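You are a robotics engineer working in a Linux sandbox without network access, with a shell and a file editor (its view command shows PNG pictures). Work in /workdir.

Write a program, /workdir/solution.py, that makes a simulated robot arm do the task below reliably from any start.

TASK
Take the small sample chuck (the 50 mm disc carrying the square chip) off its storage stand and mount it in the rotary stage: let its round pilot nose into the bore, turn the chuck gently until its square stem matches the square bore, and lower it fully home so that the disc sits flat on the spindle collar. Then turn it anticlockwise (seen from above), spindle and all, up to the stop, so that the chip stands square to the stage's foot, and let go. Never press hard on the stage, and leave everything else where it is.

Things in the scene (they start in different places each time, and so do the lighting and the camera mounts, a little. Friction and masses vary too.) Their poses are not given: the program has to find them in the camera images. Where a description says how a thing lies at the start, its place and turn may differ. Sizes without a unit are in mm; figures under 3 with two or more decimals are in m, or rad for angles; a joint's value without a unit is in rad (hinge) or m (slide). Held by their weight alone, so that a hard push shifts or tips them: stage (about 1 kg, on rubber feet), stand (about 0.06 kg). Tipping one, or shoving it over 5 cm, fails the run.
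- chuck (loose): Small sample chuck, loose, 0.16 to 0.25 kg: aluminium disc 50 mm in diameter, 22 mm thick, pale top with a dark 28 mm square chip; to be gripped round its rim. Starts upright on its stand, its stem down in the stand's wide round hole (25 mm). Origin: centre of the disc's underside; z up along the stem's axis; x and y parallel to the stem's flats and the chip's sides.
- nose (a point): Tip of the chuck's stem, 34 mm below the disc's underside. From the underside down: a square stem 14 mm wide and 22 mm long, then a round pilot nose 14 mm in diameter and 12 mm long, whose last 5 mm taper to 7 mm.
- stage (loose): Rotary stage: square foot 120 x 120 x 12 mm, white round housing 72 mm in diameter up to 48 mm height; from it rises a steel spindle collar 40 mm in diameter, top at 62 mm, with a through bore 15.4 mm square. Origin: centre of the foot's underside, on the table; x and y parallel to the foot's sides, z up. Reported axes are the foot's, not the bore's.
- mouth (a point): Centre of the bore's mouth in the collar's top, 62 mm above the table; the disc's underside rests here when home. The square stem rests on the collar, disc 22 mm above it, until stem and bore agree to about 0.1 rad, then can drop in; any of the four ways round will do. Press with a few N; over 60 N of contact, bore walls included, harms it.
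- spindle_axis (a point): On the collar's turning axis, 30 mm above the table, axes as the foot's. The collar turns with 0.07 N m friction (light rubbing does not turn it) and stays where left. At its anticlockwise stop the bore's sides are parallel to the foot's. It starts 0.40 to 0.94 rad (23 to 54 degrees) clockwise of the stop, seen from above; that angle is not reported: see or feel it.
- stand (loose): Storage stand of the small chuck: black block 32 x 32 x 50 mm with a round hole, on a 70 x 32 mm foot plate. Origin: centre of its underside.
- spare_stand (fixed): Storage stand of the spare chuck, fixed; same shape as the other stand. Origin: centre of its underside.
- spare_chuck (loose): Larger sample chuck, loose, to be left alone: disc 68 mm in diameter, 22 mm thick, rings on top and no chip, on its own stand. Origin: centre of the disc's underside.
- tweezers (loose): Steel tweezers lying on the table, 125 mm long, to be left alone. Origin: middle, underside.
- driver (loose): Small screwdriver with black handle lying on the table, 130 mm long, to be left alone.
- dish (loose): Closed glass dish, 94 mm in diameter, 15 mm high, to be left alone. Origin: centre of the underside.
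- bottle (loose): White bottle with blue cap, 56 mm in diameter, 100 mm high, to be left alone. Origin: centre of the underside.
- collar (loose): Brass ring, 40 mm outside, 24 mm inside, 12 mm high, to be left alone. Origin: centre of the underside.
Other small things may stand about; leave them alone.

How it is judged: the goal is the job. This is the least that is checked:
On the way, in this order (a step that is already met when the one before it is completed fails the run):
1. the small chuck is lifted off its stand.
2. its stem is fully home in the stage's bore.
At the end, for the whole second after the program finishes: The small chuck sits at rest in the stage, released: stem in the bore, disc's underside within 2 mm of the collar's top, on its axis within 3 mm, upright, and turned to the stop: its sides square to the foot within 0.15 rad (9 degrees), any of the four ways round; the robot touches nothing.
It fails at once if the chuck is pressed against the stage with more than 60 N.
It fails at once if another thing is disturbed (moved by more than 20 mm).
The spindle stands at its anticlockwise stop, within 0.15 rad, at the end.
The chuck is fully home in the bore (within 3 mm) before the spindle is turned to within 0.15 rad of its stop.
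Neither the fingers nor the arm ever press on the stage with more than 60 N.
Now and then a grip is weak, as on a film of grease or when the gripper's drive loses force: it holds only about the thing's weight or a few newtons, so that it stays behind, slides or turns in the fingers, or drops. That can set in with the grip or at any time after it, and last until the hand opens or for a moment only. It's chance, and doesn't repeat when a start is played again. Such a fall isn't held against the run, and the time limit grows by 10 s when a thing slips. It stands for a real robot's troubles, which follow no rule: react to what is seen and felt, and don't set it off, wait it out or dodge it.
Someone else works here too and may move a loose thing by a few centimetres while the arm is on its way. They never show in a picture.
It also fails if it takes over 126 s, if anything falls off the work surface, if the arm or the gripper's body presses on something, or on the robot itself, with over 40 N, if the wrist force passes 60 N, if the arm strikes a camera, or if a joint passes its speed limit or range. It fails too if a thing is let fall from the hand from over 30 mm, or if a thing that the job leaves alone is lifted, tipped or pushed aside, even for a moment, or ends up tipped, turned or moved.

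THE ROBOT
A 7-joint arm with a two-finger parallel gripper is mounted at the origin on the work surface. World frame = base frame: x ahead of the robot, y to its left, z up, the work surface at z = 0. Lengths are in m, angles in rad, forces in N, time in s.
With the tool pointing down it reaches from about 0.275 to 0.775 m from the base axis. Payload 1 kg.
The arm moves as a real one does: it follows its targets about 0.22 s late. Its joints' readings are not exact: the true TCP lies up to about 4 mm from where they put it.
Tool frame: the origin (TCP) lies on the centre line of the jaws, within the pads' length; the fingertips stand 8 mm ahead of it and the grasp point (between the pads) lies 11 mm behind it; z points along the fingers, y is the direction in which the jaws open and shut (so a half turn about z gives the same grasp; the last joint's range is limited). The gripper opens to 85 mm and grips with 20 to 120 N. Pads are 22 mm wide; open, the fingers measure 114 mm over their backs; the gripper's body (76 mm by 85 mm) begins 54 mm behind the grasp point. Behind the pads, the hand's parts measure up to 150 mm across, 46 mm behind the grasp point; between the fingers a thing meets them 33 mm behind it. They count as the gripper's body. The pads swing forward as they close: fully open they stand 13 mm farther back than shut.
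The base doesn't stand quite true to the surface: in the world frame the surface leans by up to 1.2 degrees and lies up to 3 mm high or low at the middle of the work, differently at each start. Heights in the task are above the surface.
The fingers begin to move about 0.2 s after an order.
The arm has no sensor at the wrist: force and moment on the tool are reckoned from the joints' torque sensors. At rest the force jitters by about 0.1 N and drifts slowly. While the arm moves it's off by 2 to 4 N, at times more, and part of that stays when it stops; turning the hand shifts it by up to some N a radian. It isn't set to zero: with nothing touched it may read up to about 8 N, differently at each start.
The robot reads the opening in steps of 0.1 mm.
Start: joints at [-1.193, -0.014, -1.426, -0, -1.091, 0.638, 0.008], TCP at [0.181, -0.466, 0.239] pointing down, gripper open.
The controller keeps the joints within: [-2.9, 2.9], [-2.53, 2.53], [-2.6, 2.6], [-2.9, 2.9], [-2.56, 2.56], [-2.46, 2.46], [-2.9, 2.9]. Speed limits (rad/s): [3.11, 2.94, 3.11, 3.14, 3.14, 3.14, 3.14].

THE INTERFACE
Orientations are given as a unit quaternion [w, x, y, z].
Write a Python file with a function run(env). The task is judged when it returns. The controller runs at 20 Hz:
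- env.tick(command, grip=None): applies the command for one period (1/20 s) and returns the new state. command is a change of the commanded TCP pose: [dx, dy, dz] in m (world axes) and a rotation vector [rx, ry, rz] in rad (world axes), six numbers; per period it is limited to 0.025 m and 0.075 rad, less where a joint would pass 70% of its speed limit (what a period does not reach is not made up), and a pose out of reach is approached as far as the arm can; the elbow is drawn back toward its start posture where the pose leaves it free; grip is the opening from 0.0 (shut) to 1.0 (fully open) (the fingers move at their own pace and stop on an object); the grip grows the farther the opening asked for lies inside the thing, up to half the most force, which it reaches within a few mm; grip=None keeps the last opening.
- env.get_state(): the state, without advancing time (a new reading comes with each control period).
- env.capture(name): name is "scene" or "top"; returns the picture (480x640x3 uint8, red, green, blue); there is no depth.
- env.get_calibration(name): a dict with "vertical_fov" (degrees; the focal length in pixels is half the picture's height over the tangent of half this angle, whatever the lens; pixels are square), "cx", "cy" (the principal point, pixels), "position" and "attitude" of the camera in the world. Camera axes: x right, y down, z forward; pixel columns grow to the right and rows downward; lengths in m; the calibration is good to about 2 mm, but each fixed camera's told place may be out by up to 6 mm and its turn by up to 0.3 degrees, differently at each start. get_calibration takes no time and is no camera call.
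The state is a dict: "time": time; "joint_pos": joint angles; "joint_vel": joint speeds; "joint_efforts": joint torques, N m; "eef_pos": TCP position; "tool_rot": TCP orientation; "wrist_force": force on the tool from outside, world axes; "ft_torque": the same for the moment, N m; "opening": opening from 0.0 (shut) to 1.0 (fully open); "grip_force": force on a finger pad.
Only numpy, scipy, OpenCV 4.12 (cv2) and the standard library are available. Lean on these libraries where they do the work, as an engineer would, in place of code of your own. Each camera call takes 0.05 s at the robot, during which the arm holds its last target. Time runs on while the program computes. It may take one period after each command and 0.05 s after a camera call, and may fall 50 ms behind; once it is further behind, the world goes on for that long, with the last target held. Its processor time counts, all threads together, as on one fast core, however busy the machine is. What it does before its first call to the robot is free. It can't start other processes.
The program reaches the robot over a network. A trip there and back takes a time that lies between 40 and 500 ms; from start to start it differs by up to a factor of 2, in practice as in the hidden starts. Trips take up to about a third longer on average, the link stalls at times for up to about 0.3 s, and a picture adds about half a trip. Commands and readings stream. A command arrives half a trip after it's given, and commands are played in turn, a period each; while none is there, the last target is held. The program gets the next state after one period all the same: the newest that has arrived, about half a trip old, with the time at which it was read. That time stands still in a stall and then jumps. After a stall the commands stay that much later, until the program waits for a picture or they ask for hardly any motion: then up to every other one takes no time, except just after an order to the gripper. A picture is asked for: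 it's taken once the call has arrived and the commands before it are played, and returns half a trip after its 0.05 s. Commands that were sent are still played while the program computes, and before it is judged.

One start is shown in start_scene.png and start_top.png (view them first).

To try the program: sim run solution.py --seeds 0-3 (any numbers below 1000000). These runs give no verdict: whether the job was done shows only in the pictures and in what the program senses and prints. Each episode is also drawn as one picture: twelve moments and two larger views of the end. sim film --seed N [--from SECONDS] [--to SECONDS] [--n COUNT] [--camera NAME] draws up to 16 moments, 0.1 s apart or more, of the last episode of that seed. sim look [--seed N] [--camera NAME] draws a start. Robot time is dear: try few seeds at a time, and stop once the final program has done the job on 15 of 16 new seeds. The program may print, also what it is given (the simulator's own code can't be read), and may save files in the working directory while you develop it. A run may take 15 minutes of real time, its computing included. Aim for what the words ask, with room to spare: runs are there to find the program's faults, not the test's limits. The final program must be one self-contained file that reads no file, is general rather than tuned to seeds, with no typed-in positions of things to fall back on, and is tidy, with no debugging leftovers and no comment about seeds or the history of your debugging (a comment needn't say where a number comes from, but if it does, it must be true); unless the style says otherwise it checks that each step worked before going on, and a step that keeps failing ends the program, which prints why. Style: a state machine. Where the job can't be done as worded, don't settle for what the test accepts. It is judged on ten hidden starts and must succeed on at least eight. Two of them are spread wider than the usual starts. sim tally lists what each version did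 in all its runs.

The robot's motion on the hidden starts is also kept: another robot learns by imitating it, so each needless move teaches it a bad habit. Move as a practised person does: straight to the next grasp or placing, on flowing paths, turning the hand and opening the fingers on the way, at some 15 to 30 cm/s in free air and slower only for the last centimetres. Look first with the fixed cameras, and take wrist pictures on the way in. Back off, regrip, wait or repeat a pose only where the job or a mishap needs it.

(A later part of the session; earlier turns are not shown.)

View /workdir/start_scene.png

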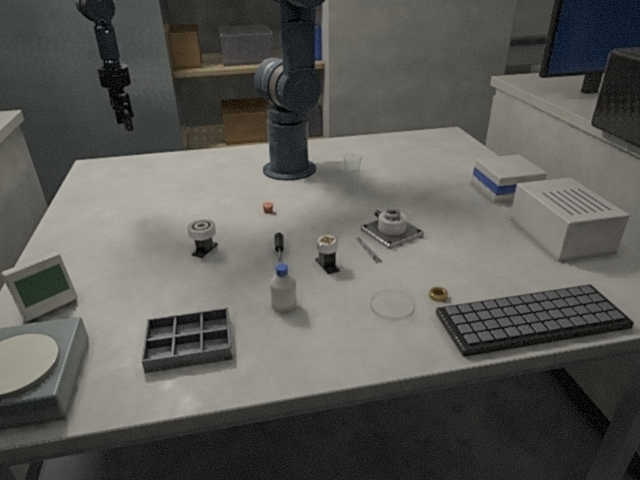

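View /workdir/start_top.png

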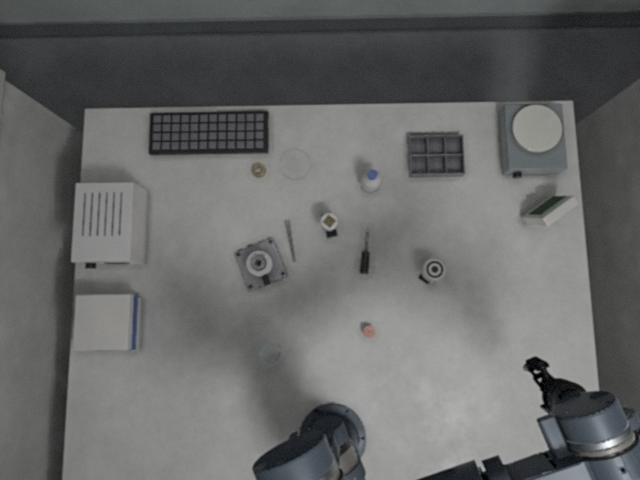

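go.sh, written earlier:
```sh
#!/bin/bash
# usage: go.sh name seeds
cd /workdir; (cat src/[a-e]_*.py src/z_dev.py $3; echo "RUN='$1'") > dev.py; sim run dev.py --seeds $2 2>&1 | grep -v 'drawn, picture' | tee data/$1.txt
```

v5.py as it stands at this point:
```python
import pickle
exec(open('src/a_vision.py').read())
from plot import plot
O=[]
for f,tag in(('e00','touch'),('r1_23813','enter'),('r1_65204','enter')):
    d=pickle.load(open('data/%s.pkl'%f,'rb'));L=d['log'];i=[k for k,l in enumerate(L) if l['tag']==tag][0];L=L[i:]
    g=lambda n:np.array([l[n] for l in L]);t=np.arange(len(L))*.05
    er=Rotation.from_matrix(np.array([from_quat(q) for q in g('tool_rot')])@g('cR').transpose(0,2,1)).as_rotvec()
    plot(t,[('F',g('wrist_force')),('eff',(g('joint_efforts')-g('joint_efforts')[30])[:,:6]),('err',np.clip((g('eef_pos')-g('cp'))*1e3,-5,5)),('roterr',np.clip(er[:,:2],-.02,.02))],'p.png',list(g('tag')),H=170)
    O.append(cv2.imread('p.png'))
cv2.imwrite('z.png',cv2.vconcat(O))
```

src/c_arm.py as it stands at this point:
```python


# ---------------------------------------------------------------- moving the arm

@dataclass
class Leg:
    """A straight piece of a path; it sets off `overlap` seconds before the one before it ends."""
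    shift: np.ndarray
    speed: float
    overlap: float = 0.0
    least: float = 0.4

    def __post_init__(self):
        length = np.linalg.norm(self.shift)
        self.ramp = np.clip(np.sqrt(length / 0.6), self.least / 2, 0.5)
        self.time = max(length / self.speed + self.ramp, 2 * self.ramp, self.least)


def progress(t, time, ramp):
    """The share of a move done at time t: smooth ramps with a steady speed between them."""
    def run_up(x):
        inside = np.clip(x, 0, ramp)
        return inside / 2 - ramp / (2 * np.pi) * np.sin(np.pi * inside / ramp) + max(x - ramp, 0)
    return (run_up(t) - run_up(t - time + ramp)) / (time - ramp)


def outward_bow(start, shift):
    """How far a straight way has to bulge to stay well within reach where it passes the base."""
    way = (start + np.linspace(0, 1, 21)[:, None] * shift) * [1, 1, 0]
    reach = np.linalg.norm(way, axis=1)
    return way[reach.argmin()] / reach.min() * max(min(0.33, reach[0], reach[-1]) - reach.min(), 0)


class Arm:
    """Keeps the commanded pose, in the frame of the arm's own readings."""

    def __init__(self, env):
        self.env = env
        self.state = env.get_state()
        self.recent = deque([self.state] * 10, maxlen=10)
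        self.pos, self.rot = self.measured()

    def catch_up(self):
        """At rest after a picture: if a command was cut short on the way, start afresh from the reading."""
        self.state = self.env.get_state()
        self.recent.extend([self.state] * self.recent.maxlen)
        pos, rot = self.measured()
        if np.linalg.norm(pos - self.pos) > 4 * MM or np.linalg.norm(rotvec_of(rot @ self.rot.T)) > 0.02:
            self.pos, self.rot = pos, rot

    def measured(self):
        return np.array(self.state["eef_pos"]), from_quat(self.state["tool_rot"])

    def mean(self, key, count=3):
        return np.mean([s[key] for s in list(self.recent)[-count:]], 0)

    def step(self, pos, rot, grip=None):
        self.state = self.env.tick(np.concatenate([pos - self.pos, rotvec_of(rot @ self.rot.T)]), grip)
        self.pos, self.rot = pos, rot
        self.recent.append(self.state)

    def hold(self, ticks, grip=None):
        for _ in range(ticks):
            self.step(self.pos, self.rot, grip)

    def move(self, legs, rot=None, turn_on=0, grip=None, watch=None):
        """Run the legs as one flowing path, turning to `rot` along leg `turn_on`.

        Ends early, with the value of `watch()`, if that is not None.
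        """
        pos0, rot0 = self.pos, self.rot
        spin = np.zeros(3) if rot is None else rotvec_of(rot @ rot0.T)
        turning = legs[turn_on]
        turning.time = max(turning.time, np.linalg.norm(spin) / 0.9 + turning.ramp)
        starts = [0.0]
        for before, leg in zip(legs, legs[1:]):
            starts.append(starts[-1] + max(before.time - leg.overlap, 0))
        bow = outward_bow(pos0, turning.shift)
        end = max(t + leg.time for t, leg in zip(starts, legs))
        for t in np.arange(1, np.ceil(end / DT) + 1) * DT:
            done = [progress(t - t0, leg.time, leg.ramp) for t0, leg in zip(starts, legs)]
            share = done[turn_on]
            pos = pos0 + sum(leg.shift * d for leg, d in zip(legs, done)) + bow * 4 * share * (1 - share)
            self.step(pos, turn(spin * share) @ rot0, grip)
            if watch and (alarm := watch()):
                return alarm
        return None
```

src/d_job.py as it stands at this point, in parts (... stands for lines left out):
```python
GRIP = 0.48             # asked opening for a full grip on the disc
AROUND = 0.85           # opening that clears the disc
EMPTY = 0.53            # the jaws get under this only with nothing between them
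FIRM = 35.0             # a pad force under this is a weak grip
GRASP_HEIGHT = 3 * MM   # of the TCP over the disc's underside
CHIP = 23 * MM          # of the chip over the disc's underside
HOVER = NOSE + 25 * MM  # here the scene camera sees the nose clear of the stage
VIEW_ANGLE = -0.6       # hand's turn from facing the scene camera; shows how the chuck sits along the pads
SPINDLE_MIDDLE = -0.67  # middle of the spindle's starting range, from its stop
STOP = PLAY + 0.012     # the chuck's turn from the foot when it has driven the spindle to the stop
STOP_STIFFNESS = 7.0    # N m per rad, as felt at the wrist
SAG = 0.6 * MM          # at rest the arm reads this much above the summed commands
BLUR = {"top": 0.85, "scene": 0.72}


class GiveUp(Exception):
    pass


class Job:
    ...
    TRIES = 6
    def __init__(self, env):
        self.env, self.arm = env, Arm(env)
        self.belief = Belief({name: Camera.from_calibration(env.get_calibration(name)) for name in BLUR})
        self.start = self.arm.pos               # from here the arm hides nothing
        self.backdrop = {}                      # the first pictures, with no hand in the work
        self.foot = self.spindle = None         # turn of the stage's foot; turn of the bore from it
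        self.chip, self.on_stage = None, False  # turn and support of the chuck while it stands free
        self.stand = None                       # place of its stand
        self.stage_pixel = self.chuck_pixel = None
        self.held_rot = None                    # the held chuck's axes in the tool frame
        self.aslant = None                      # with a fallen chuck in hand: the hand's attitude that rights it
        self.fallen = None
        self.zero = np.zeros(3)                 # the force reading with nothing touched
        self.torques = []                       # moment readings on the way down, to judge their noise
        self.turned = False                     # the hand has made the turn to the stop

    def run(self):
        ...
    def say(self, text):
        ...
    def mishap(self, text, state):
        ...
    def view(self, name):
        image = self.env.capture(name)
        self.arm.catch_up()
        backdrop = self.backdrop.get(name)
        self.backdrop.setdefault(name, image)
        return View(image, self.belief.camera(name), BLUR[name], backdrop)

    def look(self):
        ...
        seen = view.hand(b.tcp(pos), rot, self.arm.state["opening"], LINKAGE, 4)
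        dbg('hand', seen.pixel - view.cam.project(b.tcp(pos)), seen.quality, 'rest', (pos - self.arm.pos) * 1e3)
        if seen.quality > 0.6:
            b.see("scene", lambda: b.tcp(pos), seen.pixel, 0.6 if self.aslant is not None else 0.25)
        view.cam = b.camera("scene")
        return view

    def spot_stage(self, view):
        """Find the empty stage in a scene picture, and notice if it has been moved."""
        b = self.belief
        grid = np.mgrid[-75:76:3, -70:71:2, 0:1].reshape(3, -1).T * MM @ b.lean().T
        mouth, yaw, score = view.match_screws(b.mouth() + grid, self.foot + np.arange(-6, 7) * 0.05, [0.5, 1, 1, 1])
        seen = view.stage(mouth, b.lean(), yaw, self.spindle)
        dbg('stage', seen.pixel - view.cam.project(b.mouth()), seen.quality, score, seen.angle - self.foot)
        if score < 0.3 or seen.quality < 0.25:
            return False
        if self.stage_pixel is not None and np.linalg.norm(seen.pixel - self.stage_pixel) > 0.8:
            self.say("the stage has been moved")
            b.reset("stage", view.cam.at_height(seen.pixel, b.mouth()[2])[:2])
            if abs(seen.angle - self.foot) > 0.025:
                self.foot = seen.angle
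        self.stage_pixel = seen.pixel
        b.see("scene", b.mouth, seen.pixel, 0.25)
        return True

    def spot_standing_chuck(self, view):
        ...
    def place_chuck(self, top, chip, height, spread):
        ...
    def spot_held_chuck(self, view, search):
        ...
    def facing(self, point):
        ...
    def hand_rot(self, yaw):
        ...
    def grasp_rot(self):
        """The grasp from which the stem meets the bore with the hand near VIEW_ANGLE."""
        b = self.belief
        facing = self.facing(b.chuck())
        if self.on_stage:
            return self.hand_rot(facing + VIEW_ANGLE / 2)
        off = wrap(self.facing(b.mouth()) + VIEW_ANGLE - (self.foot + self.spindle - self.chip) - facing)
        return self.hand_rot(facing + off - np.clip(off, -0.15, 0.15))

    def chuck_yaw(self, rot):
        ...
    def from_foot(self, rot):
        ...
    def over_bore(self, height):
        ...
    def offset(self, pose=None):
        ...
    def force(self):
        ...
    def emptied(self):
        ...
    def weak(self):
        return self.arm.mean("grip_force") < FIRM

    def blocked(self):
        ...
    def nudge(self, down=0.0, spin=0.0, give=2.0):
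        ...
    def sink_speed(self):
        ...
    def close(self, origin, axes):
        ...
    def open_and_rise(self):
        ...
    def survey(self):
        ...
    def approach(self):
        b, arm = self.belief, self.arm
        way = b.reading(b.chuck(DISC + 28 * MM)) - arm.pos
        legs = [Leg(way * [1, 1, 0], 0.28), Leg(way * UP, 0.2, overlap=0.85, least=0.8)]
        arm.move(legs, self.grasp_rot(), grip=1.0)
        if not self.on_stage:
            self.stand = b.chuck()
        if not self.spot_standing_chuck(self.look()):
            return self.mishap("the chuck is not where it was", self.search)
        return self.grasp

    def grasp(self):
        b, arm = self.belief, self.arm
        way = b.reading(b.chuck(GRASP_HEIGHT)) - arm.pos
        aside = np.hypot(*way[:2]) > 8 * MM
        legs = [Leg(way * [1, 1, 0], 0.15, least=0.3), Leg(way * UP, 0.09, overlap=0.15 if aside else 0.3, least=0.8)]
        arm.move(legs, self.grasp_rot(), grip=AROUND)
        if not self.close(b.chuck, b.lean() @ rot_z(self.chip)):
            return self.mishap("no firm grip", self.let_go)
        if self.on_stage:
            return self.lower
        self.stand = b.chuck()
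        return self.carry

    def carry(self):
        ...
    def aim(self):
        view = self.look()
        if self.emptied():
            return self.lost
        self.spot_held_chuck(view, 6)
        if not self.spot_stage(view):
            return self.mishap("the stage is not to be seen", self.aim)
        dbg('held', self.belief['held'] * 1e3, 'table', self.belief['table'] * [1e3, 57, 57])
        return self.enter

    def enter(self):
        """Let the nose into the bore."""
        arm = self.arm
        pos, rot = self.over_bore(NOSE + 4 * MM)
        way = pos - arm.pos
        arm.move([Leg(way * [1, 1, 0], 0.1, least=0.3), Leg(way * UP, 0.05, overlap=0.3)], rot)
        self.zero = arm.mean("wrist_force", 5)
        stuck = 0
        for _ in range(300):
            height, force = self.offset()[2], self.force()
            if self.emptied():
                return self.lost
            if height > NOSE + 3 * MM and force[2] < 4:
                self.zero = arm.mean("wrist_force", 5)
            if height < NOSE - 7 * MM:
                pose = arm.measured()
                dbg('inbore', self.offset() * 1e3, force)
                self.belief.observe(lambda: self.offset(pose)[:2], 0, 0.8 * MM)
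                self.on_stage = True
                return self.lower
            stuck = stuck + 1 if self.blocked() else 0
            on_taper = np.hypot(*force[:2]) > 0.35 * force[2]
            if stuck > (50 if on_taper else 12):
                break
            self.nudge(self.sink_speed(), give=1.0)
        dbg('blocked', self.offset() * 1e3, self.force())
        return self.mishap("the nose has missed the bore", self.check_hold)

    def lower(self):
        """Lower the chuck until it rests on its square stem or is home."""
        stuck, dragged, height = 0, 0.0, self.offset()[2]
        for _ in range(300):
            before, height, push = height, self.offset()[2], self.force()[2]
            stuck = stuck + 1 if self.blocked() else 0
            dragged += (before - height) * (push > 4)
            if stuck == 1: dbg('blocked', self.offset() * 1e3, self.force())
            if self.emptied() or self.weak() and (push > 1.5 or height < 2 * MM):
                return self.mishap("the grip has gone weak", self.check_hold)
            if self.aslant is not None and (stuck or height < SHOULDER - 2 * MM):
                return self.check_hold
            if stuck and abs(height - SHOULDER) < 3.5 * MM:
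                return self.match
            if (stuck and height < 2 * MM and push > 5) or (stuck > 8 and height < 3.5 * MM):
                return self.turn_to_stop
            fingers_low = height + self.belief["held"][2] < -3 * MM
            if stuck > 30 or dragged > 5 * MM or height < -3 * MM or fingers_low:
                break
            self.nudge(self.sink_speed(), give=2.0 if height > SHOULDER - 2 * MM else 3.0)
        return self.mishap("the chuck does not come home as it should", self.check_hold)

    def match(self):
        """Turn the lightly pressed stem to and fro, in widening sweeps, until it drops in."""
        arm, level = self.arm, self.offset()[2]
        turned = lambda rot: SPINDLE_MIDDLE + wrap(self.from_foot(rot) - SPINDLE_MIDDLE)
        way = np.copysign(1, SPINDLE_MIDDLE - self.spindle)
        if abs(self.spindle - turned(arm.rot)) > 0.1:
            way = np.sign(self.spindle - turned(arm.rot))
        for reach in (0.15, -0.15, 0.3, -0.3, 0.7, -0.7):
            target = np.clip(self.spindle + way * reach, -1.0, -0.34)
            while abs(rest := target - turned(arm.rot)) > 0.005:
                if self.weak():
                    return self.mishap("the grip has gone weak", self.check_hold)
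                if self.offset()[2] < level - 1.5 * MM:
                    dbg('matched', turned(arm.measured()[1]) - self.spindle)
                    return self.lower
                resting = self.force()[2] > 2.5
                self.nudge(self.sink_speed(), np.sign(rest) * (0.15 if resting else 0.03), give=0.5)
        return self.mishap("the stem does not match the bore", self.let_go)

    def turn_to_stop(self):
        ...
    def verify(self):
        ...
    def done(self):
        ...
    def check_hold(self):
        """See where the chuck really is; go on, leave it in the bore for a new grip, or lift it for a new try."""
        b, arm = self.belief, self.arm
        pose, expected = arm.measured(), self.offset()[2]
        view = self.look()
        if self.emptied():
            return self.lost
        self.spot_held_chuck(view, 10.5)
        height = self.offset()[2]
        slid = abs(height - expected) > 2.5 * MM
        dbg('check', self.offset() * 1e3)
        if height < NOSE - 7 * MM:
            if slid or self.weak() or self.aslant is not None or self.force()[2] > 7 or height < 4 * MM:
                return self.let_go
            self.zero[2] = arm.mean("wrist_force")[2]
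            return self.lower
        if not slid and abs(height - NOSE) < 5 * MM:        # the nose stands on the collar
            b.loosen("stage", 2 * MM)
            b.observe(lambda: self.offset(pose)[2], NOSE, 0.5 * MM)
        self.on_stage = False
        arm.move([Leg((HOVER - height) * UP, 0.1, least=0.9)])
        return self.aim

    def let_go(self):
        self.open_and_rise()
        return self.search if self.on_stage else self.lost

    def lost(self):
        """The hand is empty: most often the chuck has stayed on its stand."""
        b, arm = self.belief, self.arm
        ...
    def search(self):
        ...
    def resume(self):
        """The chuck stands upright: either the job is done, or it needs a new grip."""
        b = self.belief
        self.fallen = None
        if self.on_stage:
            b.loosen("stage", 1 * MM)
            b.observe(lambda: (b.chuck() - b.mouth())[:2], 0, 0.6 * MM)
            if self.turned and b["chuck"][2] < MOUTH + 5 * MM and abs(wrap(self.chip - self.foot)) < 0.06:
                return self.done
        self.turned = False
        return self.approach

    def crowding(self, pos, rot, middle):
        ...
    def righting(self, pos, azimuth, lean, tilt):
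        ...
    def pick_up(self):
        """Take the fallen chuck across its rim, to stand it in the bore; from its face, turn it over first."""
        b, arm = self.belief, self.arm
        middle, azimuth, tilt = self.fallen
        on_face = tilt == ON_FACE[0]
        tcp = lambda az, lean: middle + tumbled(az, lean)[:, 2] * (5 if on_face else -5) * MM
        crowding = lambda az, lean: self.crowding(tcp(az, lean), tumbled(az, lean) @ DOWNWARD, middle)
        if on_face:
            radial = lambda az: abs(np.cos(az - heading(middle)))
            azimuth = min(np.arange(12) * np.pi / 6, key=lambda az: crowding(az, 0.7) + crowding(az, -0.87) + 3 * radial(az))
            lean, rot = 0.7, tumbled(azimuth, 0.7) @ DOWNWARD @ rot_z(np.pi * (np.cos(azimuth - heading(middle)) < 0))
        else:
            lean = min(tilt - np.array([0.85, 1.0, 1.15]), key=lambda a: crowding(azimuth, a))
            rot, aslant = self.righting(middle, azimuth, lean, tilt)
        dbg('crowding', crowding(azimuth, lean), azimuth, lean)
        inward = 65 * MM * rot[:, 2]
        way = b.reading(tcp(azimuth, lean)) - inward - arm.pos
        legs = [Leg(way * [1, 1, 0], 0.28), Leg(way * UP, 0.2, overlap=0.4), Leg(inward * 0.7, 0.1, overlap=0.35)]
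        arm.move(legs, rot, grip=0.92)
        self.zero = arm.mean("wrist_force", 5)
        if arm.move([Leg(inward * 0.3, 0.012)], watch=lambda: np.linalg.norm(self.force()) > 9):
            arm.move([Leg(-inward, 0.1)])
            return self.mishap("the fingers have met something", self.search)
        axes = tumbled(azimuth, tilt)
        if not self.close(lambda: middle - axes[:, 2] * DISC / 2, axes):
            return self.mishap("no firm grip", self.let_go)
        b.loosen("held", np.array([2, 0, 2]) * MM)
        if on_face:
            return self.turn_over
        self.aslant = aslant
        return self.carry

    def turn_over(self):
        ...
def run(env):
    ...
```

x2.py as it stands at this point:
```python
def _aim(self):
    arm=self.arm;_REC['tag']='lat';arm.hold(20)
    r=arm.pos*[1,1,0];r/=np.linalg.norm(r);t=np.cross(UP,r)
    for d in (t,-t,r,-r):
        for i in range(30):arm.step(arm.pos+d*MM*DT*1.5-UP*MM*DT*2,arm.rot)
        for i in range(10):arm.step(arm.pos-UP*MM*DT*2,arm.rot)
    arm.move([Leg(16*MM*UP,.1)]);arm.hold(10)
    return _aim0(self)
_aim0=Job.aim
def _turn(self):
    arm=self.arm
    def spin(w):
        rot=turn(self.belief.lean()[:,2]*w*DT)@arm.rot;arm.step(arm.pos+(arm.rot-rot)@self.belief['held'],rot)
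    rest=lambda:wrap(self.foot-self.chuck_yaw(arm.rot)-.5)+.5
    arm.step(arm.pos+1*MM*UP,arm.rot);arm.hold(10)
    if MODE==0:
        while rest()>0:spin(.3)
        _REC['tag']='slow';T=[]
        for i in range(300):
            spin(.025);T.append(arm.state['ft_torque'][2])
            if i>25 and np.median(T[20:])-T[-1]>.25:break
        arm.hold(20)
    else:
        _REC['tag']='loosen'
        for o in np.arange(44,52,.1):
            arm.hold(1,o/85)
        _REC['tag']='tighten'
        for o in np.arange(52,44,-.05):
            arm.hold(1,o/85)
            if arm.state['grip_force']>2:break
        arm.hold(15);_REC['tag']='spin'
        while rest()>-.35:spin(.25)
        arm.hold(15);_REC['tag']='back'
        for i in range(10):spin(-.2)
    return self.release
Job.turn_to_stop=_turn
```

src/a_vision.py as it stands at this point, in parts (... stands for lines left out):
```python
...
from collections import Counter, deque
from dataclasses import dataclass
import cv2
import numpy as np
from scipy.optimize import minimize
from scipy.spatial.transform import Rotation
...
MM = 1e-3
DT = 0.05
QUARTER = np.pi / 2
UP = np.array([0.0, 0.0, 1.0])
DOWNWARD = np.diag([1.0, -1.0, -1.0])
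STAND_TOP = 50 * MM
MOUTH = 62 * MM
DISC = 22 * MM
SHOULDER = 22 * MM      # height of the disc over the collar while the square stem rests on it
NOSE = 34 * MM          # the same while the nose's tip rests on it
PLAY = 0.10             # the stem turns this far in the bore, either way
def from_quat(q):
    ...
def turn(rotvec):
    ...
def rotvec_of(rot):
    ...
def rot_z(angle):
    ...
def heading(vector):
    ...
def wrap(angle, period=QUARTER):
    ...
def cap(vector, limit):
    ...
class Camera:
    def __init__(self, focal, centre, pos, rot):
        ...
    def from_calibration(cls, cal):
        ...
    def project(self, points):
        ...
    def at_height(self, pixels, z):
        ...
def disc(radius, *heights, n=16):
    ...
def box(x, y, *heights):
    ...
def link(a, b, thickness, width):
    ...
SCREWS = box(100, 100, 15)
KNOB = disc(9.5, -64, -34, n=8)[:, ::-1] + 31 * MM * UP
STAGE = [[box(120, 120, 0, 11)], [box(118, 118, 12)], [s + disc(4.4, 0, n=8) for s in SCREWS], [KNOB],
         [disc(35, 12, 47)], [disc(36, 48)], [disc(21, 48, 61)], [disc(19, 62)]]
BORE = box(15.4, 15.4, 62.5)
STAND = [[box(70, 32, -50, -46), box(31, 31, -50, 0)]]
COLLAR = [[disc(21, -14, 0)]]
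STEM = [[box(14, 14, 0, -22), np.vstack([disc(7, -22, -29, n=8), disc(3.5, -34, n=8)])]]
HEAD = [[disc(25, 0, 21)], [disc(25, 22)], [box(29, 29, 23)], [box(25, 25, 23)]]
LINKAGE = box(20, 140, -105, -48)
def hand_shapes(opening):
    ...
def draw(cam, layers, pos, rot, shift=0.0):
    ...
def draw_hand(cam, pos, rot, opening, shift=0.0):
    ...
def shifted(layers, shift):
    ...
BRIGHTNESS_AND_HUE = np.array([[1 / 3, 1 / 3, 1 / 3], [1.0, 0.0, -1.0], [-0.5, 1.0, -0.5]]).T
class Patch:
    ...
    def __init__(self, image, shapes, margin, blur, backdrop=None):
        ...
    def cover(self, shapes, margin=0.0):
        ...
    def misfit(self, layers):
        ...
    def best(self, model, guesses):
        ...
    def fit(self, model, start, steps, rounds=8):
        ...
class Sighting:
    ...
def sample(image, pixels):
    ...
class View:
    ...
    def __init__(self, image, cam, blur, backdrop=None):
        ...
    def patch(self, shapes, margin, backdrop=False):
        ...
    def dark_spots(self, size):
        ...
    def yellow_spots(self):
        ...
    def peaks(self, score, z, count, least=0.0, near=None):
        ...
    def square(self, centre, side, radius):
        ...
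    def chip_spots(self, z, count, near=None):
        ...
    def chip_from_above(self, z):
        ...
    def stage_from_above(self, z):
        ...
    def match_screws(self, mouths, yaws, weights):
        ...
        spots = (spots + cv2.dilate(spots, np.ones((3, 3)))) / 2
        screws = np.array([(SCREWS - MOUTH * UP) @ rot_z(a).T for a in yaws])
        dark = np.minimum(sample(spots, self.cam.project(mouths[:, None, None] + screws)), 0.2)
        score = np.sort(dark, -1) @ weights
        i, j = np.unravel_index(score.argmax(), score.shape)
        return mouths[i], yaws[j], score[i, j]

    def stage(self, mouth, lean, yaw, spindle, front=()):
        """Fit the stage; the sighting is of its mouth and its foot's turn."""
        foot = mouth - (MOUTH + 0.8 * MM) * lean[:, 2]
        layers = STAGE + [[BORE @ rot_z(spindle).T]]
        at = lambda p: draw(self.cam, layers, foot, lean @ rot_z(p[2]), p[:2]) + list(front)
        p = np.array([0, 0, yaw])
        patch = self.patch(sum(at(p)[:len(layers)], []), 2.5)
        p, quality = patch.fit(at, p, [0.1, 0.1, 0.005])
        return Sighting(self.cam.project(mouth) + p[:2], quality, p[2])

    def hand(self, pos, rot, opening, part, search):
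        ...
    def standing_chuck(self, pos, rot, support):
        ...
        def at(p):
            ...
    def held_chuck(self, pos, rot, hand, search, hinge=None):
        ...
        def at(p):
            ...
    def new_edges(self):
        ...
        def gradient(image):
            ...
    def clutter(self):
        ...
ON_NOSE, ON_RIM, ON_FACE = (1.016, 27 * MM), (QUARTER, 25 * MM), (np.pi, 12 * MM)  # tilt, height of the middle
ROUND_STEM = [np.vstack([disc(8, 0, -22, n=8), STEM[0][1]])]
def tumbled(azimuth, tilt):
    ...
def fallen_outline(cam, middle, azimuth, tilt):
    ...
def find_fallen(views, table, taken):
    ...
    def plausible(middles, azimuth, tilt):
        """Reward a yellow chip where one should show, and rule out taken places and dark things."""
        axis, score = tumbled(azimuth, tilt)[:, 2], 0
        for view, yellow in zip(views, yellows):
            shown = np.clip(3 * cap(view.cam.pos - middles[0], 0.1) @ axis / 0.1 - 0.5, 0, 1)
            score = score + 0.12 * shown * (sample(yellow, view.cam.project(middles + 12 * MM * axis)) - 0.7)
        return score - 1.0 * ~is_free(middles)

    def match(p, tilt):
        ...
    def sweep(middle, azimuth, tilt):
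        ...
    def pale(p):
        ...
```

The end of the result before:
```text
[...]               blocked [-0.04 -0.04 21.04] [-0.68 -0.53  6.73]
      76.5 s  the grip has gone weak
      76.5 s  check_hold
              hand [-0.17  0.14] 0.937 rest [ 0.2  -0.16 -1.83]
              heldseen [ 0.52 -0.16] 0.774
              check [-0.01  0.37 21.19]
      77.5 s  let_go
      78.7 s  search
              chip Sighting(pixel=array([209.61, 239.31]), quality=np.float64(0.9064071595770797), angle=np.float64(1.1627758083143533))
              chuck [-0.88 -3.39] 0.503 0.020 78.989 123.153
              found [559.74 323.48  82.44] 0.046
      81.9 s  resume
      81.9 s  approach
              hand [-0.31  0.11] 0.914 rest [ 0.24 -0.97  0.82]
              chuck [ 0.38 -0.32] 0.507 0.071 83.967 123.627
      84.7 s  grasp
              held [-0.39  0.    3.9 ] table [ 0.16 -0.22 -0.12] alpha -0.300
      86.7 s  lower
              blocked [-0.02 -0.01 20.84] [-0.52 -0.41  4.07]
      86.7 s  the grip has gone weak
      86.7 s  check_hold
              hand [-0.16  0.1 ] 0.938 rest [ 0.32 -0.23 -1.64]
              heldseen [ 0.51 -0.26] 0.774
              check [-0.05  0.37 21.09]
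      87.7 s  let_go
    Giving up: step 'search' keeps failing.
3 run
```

```bash
cd /workdir && grep -hE "^seed|upsets|s  (aim|carry|grasp|approach|enter)$" data/r[1-5].txt data/d1.txt | sed 's/peaks.*upsets/upsets/' | awk '/^seed/{printf "\n"} {printf "%s |", $0}' | sed 's/  */ /g' | cut -c1-300
```

```text

seed 0: ran (25.97 s, 0.55 s of it while the program computed) | 0.0 s approach | 4.8 s grasp | 6.5 s carry | 8.7 s aim | 9.3 s enter |
seed 1: ran (37.99 s, 0.5 s of it while the program computed) | 0.0 s approach | 6.5 s grasp | 8.4 s carry | 11.9 s aim | 13.0 s enter |
seed 0: ran (46.76 s, 0.51 s of it while the program computed) | 0.0 s approach | 5.0 s grasp | 6.6 s carry | 19.6 s enter |
seed 4: stopped at 46.33 s: the force at the wrist passed 60 N (46.33 s, 0.42 s of it while the program computed) | 0.0 s approach | 4.3 s grasp | 6.0 s carry | 7.9 s aim | 8.8 s enter |
seed 2: ran (14.1 s, 0.25 s of it while the program computed) | 1.2 s approach | 4.4 s grasp | 6.3 s carry |
seed 3: ran (27.75 s, 0.35 s of it while the program computed) | upsets: ['stage was moved 25 mm at 9.6 s'] | 0.8 s approach | 5.5 s grasp | 7.1 s carry | 10.4 s aim | 11.2 s enter |
seed 4: ran (24.07 s, 0.53 s of it while the program computed) | 0.9 s approach | 4.3 s grasp | 6.0 s carry | 7.8 s aim | 8.7 s enter |
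seed 5: ran (23.86 s, 0.45 s of it while the program computed) | 1.1 s approach | 5.0 s grasp | 6.7 s carry | 9.2 s aim | 10.0 s enter |
seed 5: ran (28.02 s, 0.45 s of it while the program computed) | 1.1 s approach | 5.0 s grasp | 6.8 s carry | 9.3 s aim | 10.3 s enter |
seed 6: ran (27.24 s, 0.47 s of it while the program computed) | 0.9 s approach | 5.2 s grasp | 7.1 s carry | 9.7 s aim | 10.8 s enter |
seed 7: ran (35.92 s, 0.54 s of it while the program computed) | 1.3 s approach | 5.8 s grasp | 7.7 s carry | 9.8 s approach | 11.8 s grasp | 13.7 s carry | 16.4 s aim | 17.4 s enter |
seed 8: ran (29.12 s, 0.47 s of it while the program computed) | upsets: ['stage was moved 16 mm at 10.0 s'] | 1.4 s approach | 4.9 s grasp | 6.9 s carry | 10.2 s aim | 11.4 s enter |
seed 20: ran (18.57 s, 0.57 s of it while the program computed) | upsets: ['stage was moved 26 mm at 8.8 s'] | 0.9 s approach | 4.4 s grasp | 6.3 s carry | 9.8 s approach |
seed 21: ran (16.19 s, 0.37 s of it while the program computed) | 1.3 s approach | 5.4 s grasp | 7.5 s carry |
seed 22: ran (40.18 s, 0.76 s of it while the program computed) | 1.1 s approach | 5.5 s grasp | 7.5 s carry | 9.9 s aim | 11.9 s approach | 14.8 s grasp | 19.6 s approach | 21.5 s grasp | 25.8 s approach | 27.6 s grasp | 31.9 s approach |
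seed 23: ran (36.07 s, 0.51 s of it while the program computed) | upsets: ['stage was moved 27 mm at 3.3 s'] | 0.9 s approach | 4.1 s grasp | 5.8 s carry | 8.4 s approach | 10.1 s grasp | 11.9 s carry | 14.0 s aim | 14.8 s enter |
seed 24: ran (20.06 s, 0.43 s of it while the program computed) | upsets: ['stage was moved 35 mm at 8.7 s'] | 1.1 s approach | 4.4 s grasp | 6.4 s carry | 9.2 s aim | 11.4 s approach |
seed 25: ran (19.75 s, 0.38 s of it while the program computed) | 1.3 s approach | 5.0 s grasp | 7.0 s carry | 9.0 s aim | 11.2 s approach |
```

```bash
cd /workdir && cat > ed.py <<'EOF'
def sub(path, old, new):
    s=open(path).read(); assert s.count(old)==1,(path,s.count(old),old); open(path,'w').write(s.replace(old,new))
EOF
cat > e1.py <<'EOF'
from ed import sub
A,C,D='src/a_vision.py','src/c_arm.py','src/d_job.py'
sub(C,'''    def catch_up(self):
        """At rest after a picture: if a command was cut short on the way, start afresh from the reading."""
        self.state = self.env.get_state()
        self.recent.extend([self.state] * self.recent.maxlen)
        pos, rot = self.measured()
        if np.linalg.norm(pos - self.pos) > 4 * MM or np.linalg.norm(rotvec_of(rot @ self.rot.T)) > 0.02:
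            self.pos, self.rot = pos, rot
''','''    def refresh(self):
        """Drop the readings from before a picture."""
        self.state = self.env.get_state()
        self.recent.extend([self.state] * self.recent.maxlen)

    def catch_up(self):
        """At rest and touching nothing: if a command was cut short on the way, start afresh from the reading."""
        pos, rot = self.measured()
        pos = pos - SAG * UP
        if np.linalg.norm(pos - self.pos) > 2.5 * MM or np.linalg.norm(rotvec_of(rot @ self.rot.T)) > 0.02:
            dbg('resync', (pos - self.pos) * 1e3, rotvec_of(rot @ self.rot.T))
            self.pos, self.rot = pos, rot
''')
sub(C,'''moving the arm

''','''moving the arm

SAG = 0.6 * MM          # at rest the arm reads this much above the summed commands


''')
sub(D,'''SAG = 0.6 * MM          # at rest the arm reads this much above the summed commands
''','')
sub(D,'''        self.arm.catch_up()
        backdrop''','''        self.arm.refresh()
        backdrop''')
sub(D,'''        self.fallen = None
        self.zero''','''        self.fallen = None                      # middle, azimuth and tilt of the chuck as it lay on the table
        self.clutter = []                       # for each camera, where things stand round the fallen chuck
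        self.zero''')
sub(D,'''        return self.arm.mean("grip_force") < FIRM
''','''        return max(s["grip_force"] for s in list(self.arm.recent)[-2:]) < FIRM
''')
sub(D,'''        if not self.spot_standing_chuck(self.look()):
''','''        view = self.look()
        arm.catch_up()
        if not self.spot_standing_chuck(view):
''')
sub(D,'''        if self.on_stage:
            return self.lower
        self.stand = b.chuck()
''','''        if self.on_stage:
            return self.line_up if self.offset()[2] > SHOULDER - 3.5 * MM else self.lower
        self.stand = b.chuck()
''')
sub(D,'''        if self.emptied():
            return self.lost
        self.spot_held_chuck(view, 6)
''','''        self.arm.catch_up()
        if self.emptied():
            return self.lost
        self.spot_held_chuck(view, 6)
''')
sub(D,'''        stuck, dragged, height = 0, 0.0, self.offset()[2]
        for _ in range(300):
            before, height, push = height, self.offset()[2], self.force()[2]
            stuck = stuck + 1 if self.blocked() else 0
''','''        stuck, dragged, heights = 0, 0.0, [self.offset()[2]]
        for _ in range(300):
            before, height, push = heights[-1], self.offset()[2], self.force()[2]
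            heights.append(height)
            halted = len(heights) > 40 and heights[-40] - height < 0.3 * MM
            stuck = stuck + 1 if halted or self.blocked() else 0
''')
sub(D,'''            if self.aslant is not None and (stuck or height < SHOULDER - 2 * MM):
                return self.check_hold
            if stuck and abs(height - SHOULDER) < 3.5 * MM:
                return self.match
''','''            if self.aslant is not None and (stuck or height < SHOULDER - 2 * MM):
                return self.check_hold
            if stuck > 3 and abs(height - SHOULDER) < 3.5 * MM:
                return self.mishap("the stem rests on the collar", self.check_hold)
''')
sub(D,'''                resting = self.force()[2] > 2.5
                self.nudge(self.sink_speed(), np.sign(rest) * (0.15 if resting else 0.03), give=0.5)
''','''                push = self.force()[2]
                giving = push < 2.5 and self.offset()[2] < level - 0.3 * MM
                self.nudge(self.sink_speed() if push < 12 else -0.5 * MM,
                           np.sign(rest) * (0.03 if giving else 0.15), give=0.5)
''')
sub(D,'''        self.spot_held_chuck(view, 10.5)
        height = self.offset()[2]
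        slid = abs(height - expected) > 2.5 * MM
        dbg('check', self.offset() * 1e3)
        if height < NOSE - 7 * MM:
            if slid or self.weak() or self.aslant is not None or self.force()[2] > 7 or height < 4 * MM:
                return self.let_go
            self.zero[2] = arm.mean("wrist_force")[2]
            return self.lower
        if not slid and abs(height - NOSE) < 5 * MM:        # the nose stands on the collar
''','''        self.spot_held_chuck(view, 10.5)
        height = self.offset()[2]
        slid = abs(height - expected) > 2.5 * MM
        mouth, _, score = self.locate_screws(view)
        beside = score > 0.45 and np.linalg.norm(mouth - b.mouth()) > 10 * MM
        dbg('check', self.offset() * 1e3, score, (mouth - b.mouth()) * 1e3)
        if height < NOSE - 7 * MM and not beside:
            if slid or self.weak() or self.aslant is not None:
                return self.let_go
            if abs(height - SHOULDER) < 3.5 * MM:
                return self.match
            if self.force()[2] > 7 or height < 4 * MM:
                return self.let_go
            self.zero[2] = arm.mean("wrist_force")[2]
            return self.lower
        if not (slid or beside) and abs(height - NOSE) < 5 * MM:        # the nose stands on the collar
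''')
sub(D,'''    def spot_stage(self, view):
        """Find the empty stage in a scene picture, and notice if it has been moved."""
        b = self.belief
        grid = np.mgrid[-75:76:3, -70:71:2, 0:1].reshape(3, -1).T * MM @ b.lean().T
        mouth, yaw, score = view.match_screws(b.mouth() + grid, self.foot + np.arange(-6, 7) * 0.05, [0.5, 1, 1, 1])
''','''    def locate_screws(self, view):
        """The stage's mouth and turn, roughly, within some centimetres of where it was; and the match's score."""
        b = self.belief
        grid = np.mgrid[-75:76:3, -70:71:2, 0:1].reshape(3, -1).T * MM @ b.lean().T
        return view.match_screws(b.mouth() + grid, self.foot + np.arange(-6, 7) * 0.05, [0.5, 1, 1, 1])

    def spot_stage(self, view):
        """Find the empty stage in a scene picture, and notice if it has been moved."""
        b = self.belief
        mouth, yaw, score = self.locate_screws(view)
''')
sub(D,'''    def let_go(self):
''','''    def line_up(self):
        """Gripped anew with its stem resting on the collar: ease the chuck up and turn it to match the bore."""
        arm = self.arm
        axis = self.belief.lean()[:, 2]
        rot = turn(axis * wrap(self.spindle - self.from_foot(arm.rot))) @ arm.rot
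        legs = [Leg(4 * MM * axis, 0.02), Leg((arm.rot - rot) @ self.belief["held"], 0.02)]
        arm.move(legs, rot, turn_on=1)
        return self.lower

    def let_go(self):
''')
sub(D,'''        middle, azimuth, tilt = self.fallen
        on_face''','''        arm.refresh()
        arm.catch_up()
        middle, azimuth, tilt = self.fallen
        on_face''')
sub(D,'''        self.zero = arm.mean("wrist_force", 5)
        if arm.move([Leg(inward * 0.3, 0.012)], watch''','''        arm.hold(20)
        arm.catch_up()
        self.zero = arm.mean("wrist_force", 5)
        if arm.move([Leg(goal - arm.pos, 0.012)], rot, watch''')
sub(D,'''        way = b.reading(tcp(azimuth, lean)) - inward - arm.pos
''','''        goal = b.reading(tcp(azimuth, lean))
        way = goal - inward - arm.pos
''')
sub(A,'def stage(self, mouth, lean, yaw, spindle, front=()):','def stage(self, mouth, lean, yaw, spindle):')
sub(A,'lean @ rot_z(p[2]), p[:2]) + list(front)','lean @ rot_z(p[2]), p[:2])')
sub(A,'self.patch(sum(at(p)[:len(layers)], []), 2.5)','self.patch(sum(at(p), []), 2.5)')
sub(A,'and rule out taken places and dark things.','and rule out taken places.')
EOF
python3 e1.py && ./go.sh d3 21-22 xdrop.py
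```

```text
seed 21: ran (71.13 s, 2.43 s of it while the program computed)
  peaks (forces smoothed over 0.04 s; joint_speed as a share of its limit): {'wrist_N': 34.43, 'joint_speed': 0.37}
  printed:
    name d3_98465
       0.0 s  survey
              tophand [-1.67 -1.44] 0.901 spindle -0.830 foot 0.168 chip 1.014 at [ 0.64 -0.1 ] [0.45 0.19]
              stage [-2.09 -2.2 ] 0.784 0.656 -0.013
              chuck [-1.32 -1.91] 0.775 -0.007 62.387 108.623
       1.2 s  approach
              hand [-0.06  0.41] 0.834 rest [ 0.26 -0.37  0.86]
              chuck [ 0.67 -0.33] 0.771 0.061 65.058 111.301
       5.4 s  grasp
              held [-0.67  0.    4.74] table [1.86 0.06 0.06] alpha -0.563
       7.5 s  carry
              dropped at 24
       9.9 s  lost
      10.8 s  search
              chip None
              stage [-0.14 -0.1 ] 0.731 0.653 -0.019
              fallen 0.502 [array([0.52, 0.09, 0.03]), np.float64(2.1457074735429202), 1.5707963267948966]
      15.7 s  pick_up
              crowding 5.1533203 2.146 0.571
              held [8.31 0.   1.54] table [1.88 0.04 0.08] alpha -0.696
      25.2 s  carry
      29.6 s  aim
              hand [1.48 0.19] 0.805 rest [0.57 0.18 0.36]
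              heldseen [1.16 1.3 ] 0.845
              tilted [1.1  1.39] 0.833 -0.045
              stage [-0.11 -0.11] 0.772 0.648 -0.014
              held [12.4   0.02  0.76] table [ 1.77 -0.    0.13]
      30.8 s  enter
              inbore [-0.34 -0.66 26.66] [-1.48  1.26 -1.08]
      34.5 s  lower
              blocked [ 0.07 -0.09 23.14] [-2.09  2.07  6.12]
      35.3 s  check_hold
              hand [0.94 0.4 ] 0.788 rest [ 0.08 -0.42  1.72]
              heldseen [-1.02  0.31] 0.856
              tilted [-1.26  0.49] 0.820 -0.086
              check [ 0.26 -2.87 22.42] 0.659 [3.   2.   0.01]
      36.4 s  let_go
      37.7 s  search
              chip Sighting(pixel=array([250.96, 288.24]), quality=np.float64(0.9381813986831932), angle=np.float64(0.4091468324451666))
              chuck [-0.68 -3.5 ] 0.474 0.017 56.568 116.764
              found [444.96 184.76  83.74] 0.241
      42.1 s  resume
      42.1 s  approach
              hand [ 0.18 -0.09] 0.926 rest [0.01 0.16 1.07]
              chuck [-0.06  0.3 ] 0.557 0.077 52.898 117.512
      45.1 s  grasp
              held [-0.45  0.    4.24] table [1.86 0.02 0.19] alpha -0.301
      47.2 s  line_up
      48.4 s  lower
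              blocked [-0.51 -0.18 21.36] [1.55 0.85 7.61]
      48.6 s  the stem rests on the collar
      48.6 s  check_hold
              hand [0.12 0.58] 0.928 rest [-0.07 -0.7   0.29]
              heldseen [-0.1   0.16] 0.812
              check [-0.19 -0.19 24.3 ] 0.645 [ 6.   -2.   -0.01]
      49.9 s  let_go
      51.0 s  search
              chip Sighting(pixel=array([251.83, 288.5 ]), quality=np.float64(0.9656689929850012), angle=np.float64(0.907272391554396))
              chuck [0.4  3.67] 0.727 0.007 48.571 117.962
              found [444.62 184.99  61.77] 0.739
      54.5 s  resume
      54.5 s  approach
              hand [0.1  0.14] 0.922 rest [-0.03  0.13  0.85]
              chuck [-0.09  0.07] 0.715 0.002 47.867 117.717
      57.6 s  grasp
              held [-0.32 -0.    4.39] table [ 2.28 -0.02  0.25] alpha -0.301
      59.8 s  lower
              blocked [-0.2  -0.14 -0.29] [-3.94 -3.22 14.98]
      59.8 s  turn_to_stop
              stop None wander 0.096
      65.8 s  the stop was not felt clearly where it should be
      65.8 s  search
              chip Sighting(pixel=array([251.83, 288.61]), quality=np.float64(0.8943419624360383), angle=np.float64(0.18227958215947823))
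              chuck [0.49 3.73] 0.695 0.006 52.377 118.527
              found [444.34 185.01  61.57] 0.014
      69.5 s  resume
      69.5 s  done
seed 22: ran (97.67 s, 3.58 s of it while the program computed)
  peaks (forces smoothed over 0.04 s; joint_speed as a share of its limit): {'wrist_N': 25.81, 'joint_speed': 0.69}
  printed:
    name d3_95402
       0.0 s  survey
              tophand [1.98 1.81] 0.874 spindle -0.849 foot 5.829 chip -0.184 at [0.59 0.11] [0.56 0.32]
              stage [ 0.07 -0.58] 0.640 0.679 -0.005
              chuck [ 0.63 -0.65] 0.869 0.003 65.737 129.015
       1.1 s  approach
              hand [0.16 0.09] 0.924 rest [ 0.23 -0.3   1.03]
              chuck [ 0.08 -0.04] 0.888 -0.001 65.032 130.026
       5.5 s  grasp
              held [-0.51 -0.    4.76] table [ 0.79  0.06 -0.08] alpha 0.198
       7.5 s  carry
              dropped at 36
       9.9 s  aim
              hand [ 0.34 -0.52] 0.858 rest [ 0.28 -0.3   1.05]
      11.0 s  lost
      11.8 s  search
              chip None
              stage [-0.14  0.04] 0.642 0.684 -0.005
              fallen 0.691 [array([0.44, 0.22, 0.01]), np.float64(0.16707357177309853), 3.141592653589793]
      17.1 s  pick_up
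              crowding 0.3634491 2.094 0.700
              held [ 6.29  0.   -2.86] table [ 0.49  0.05 -0.18] alpha -0.682
      26.7 s  turn_over
      29.9 s  let_go
      31.0 s  lost
      31.4 s  search
              chip None
              stage [0.05 0.03] 0.636 0.678 -0.002
              fallen 0.736 [array([0.53, 0.21, 0.03]), np.float64(-0.22419601773385078), 1.016]
      36.3 s  pick_up
              resync [ 38.17 -46.57 199.22] [0.11 0.42 0.38]
              crowding 2.0 -0.224 0.166
              held [-7.6  -0.    2.87] table [ 0.5   0.06 -0.19] alpha 0.152
      47.1 s  carry
      49.6 s  aim
              hand [ 0.13 -0.58] 0.897 rest [0.23 0.07 1.35]
              heldseen [0.38 0.32] 0.814
              tilted [0.45 0.34] 0.830 0.024
              stage [ 0.04 -0.01] 0.584 0.680 -0.002
              held [-6.97 -0.    4.14] table [ 0.51  0.06 -0.2 ]
      50.8 s  enter
              inbore [-0.26  0.4  26.7 ] [-0.03  0.54 -1.67]
      54.3 s  lower
      56.7 s  check_hold
              hand [-0.18 -0.02] 0.909 rest [-0.01  0.04  0.65]
              heldseen [-0.61  0.54] 0.732
              tilted [-0.9   0.41] 0.715 -0.034
              check [-0.7  -0.47 12.09] 0.681 [3. 0. 0.]
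      57.7 s  let_go
      59.0 s  search
              chip Sighting(pixel=array([211.68, 240.52]), quality=np.float64(0.9172925014225802), angle=np.float64(0.17399685777002535))
              chuck [0.71 4.12] 0.779 -0.013 74.838 122.944
              found [561.28 322.58  61.61] 0.629
      62.1 s  resume
      62.1 s  approach
              hand [-0.12  0.34] 0.928 rest [ 0.24 -0.14  0.93]
              chuck [ 0.34 -0.08] 0.736 -0.003 73.184 123.472
      65.2 s  grasp
              held [-0.09  0.    4.53] table [ 0.48  0.06 -0.17] alpha -0.300
      67.1 s  lower
              blocked [ 0.33  0.45 -0.25] [-4.39 -2.28  9.24]
      67.1 s  turn_to_stop
      67.4 s  the grip has gone weak
      67.4 s  let_go
      68.5 s  search
              chip Sighting(pixel=array([211.41, 240.88]), quality=np.float64(0.9281445790165596), angle=np.float64(0.23955887026188982))
              chuck [0.5  4.24] 0.778 -0.056 75.360 122.529
              found [560.15 323.06  61.33] 0.694
      71.9 s  resume
      71.9 s  approach
              hand [-0.1   0.26] 0.932 rest [0.03 0.17 1.1 ]
              chuck [ 0.18 -0.07] 0.783 0.011 74.496 123.164
      74.9 s  grasp
              held [-0.24 -0.    4.43] table [ 0.55  0.07 -0.16] alpha -0.300
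      76.9 s  lower
              blocked [ 0.04  0.36 -0.51] [-0.85 -1.22  9.78]
      76.9 s  turn_to_stop
      77.2 s  the grip has gone weak
      77.2 s  let_go
      78.3 s  search
              chip Sighting(pixel=array([211.64, 240.77]), quality=np.float64(0.9311951395889866), angle=np.float64(0.247321931199875))
              chuck [0.79 4.17] 0.771 0.002 74.389 121.318
              found [560.53 322.59  61.44] 0.702
      81.6 s  resume
      81.6 s  approach
              hand [-0.09  0.18] 0.932 rest [0.07 0.1  1.07]
              chuck [ 0.31 -0.07] 0.768 0.045 73.825 122.038
      84.6 s  grasp
              held [ 0.   -0.    4.46] table [ 0.59  0.08 -0.15] alpha -0.300
      86.6 s  lower
              blocked [ 0.23  0.18 -0.49] [-3.92 -2.69 12.2 ]
      86.6 s  turn_to_stop
              stop None wander 0.090
      92.7 s  the stop was not felt clearly where it should be
      92.7 s  search
              chip Sighting(pixel=array([211.45, 240.75]), quality=np.float64(0.9437896541134135), angle=np.float64(1.1302315506880363))
              chuck [0.79 4.15] 0.783 0.012 74.643 125.460
              found [560.63 323.14  61.49] 0.014
      96.1 s  resume
      96.1 s  done
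2 run
```

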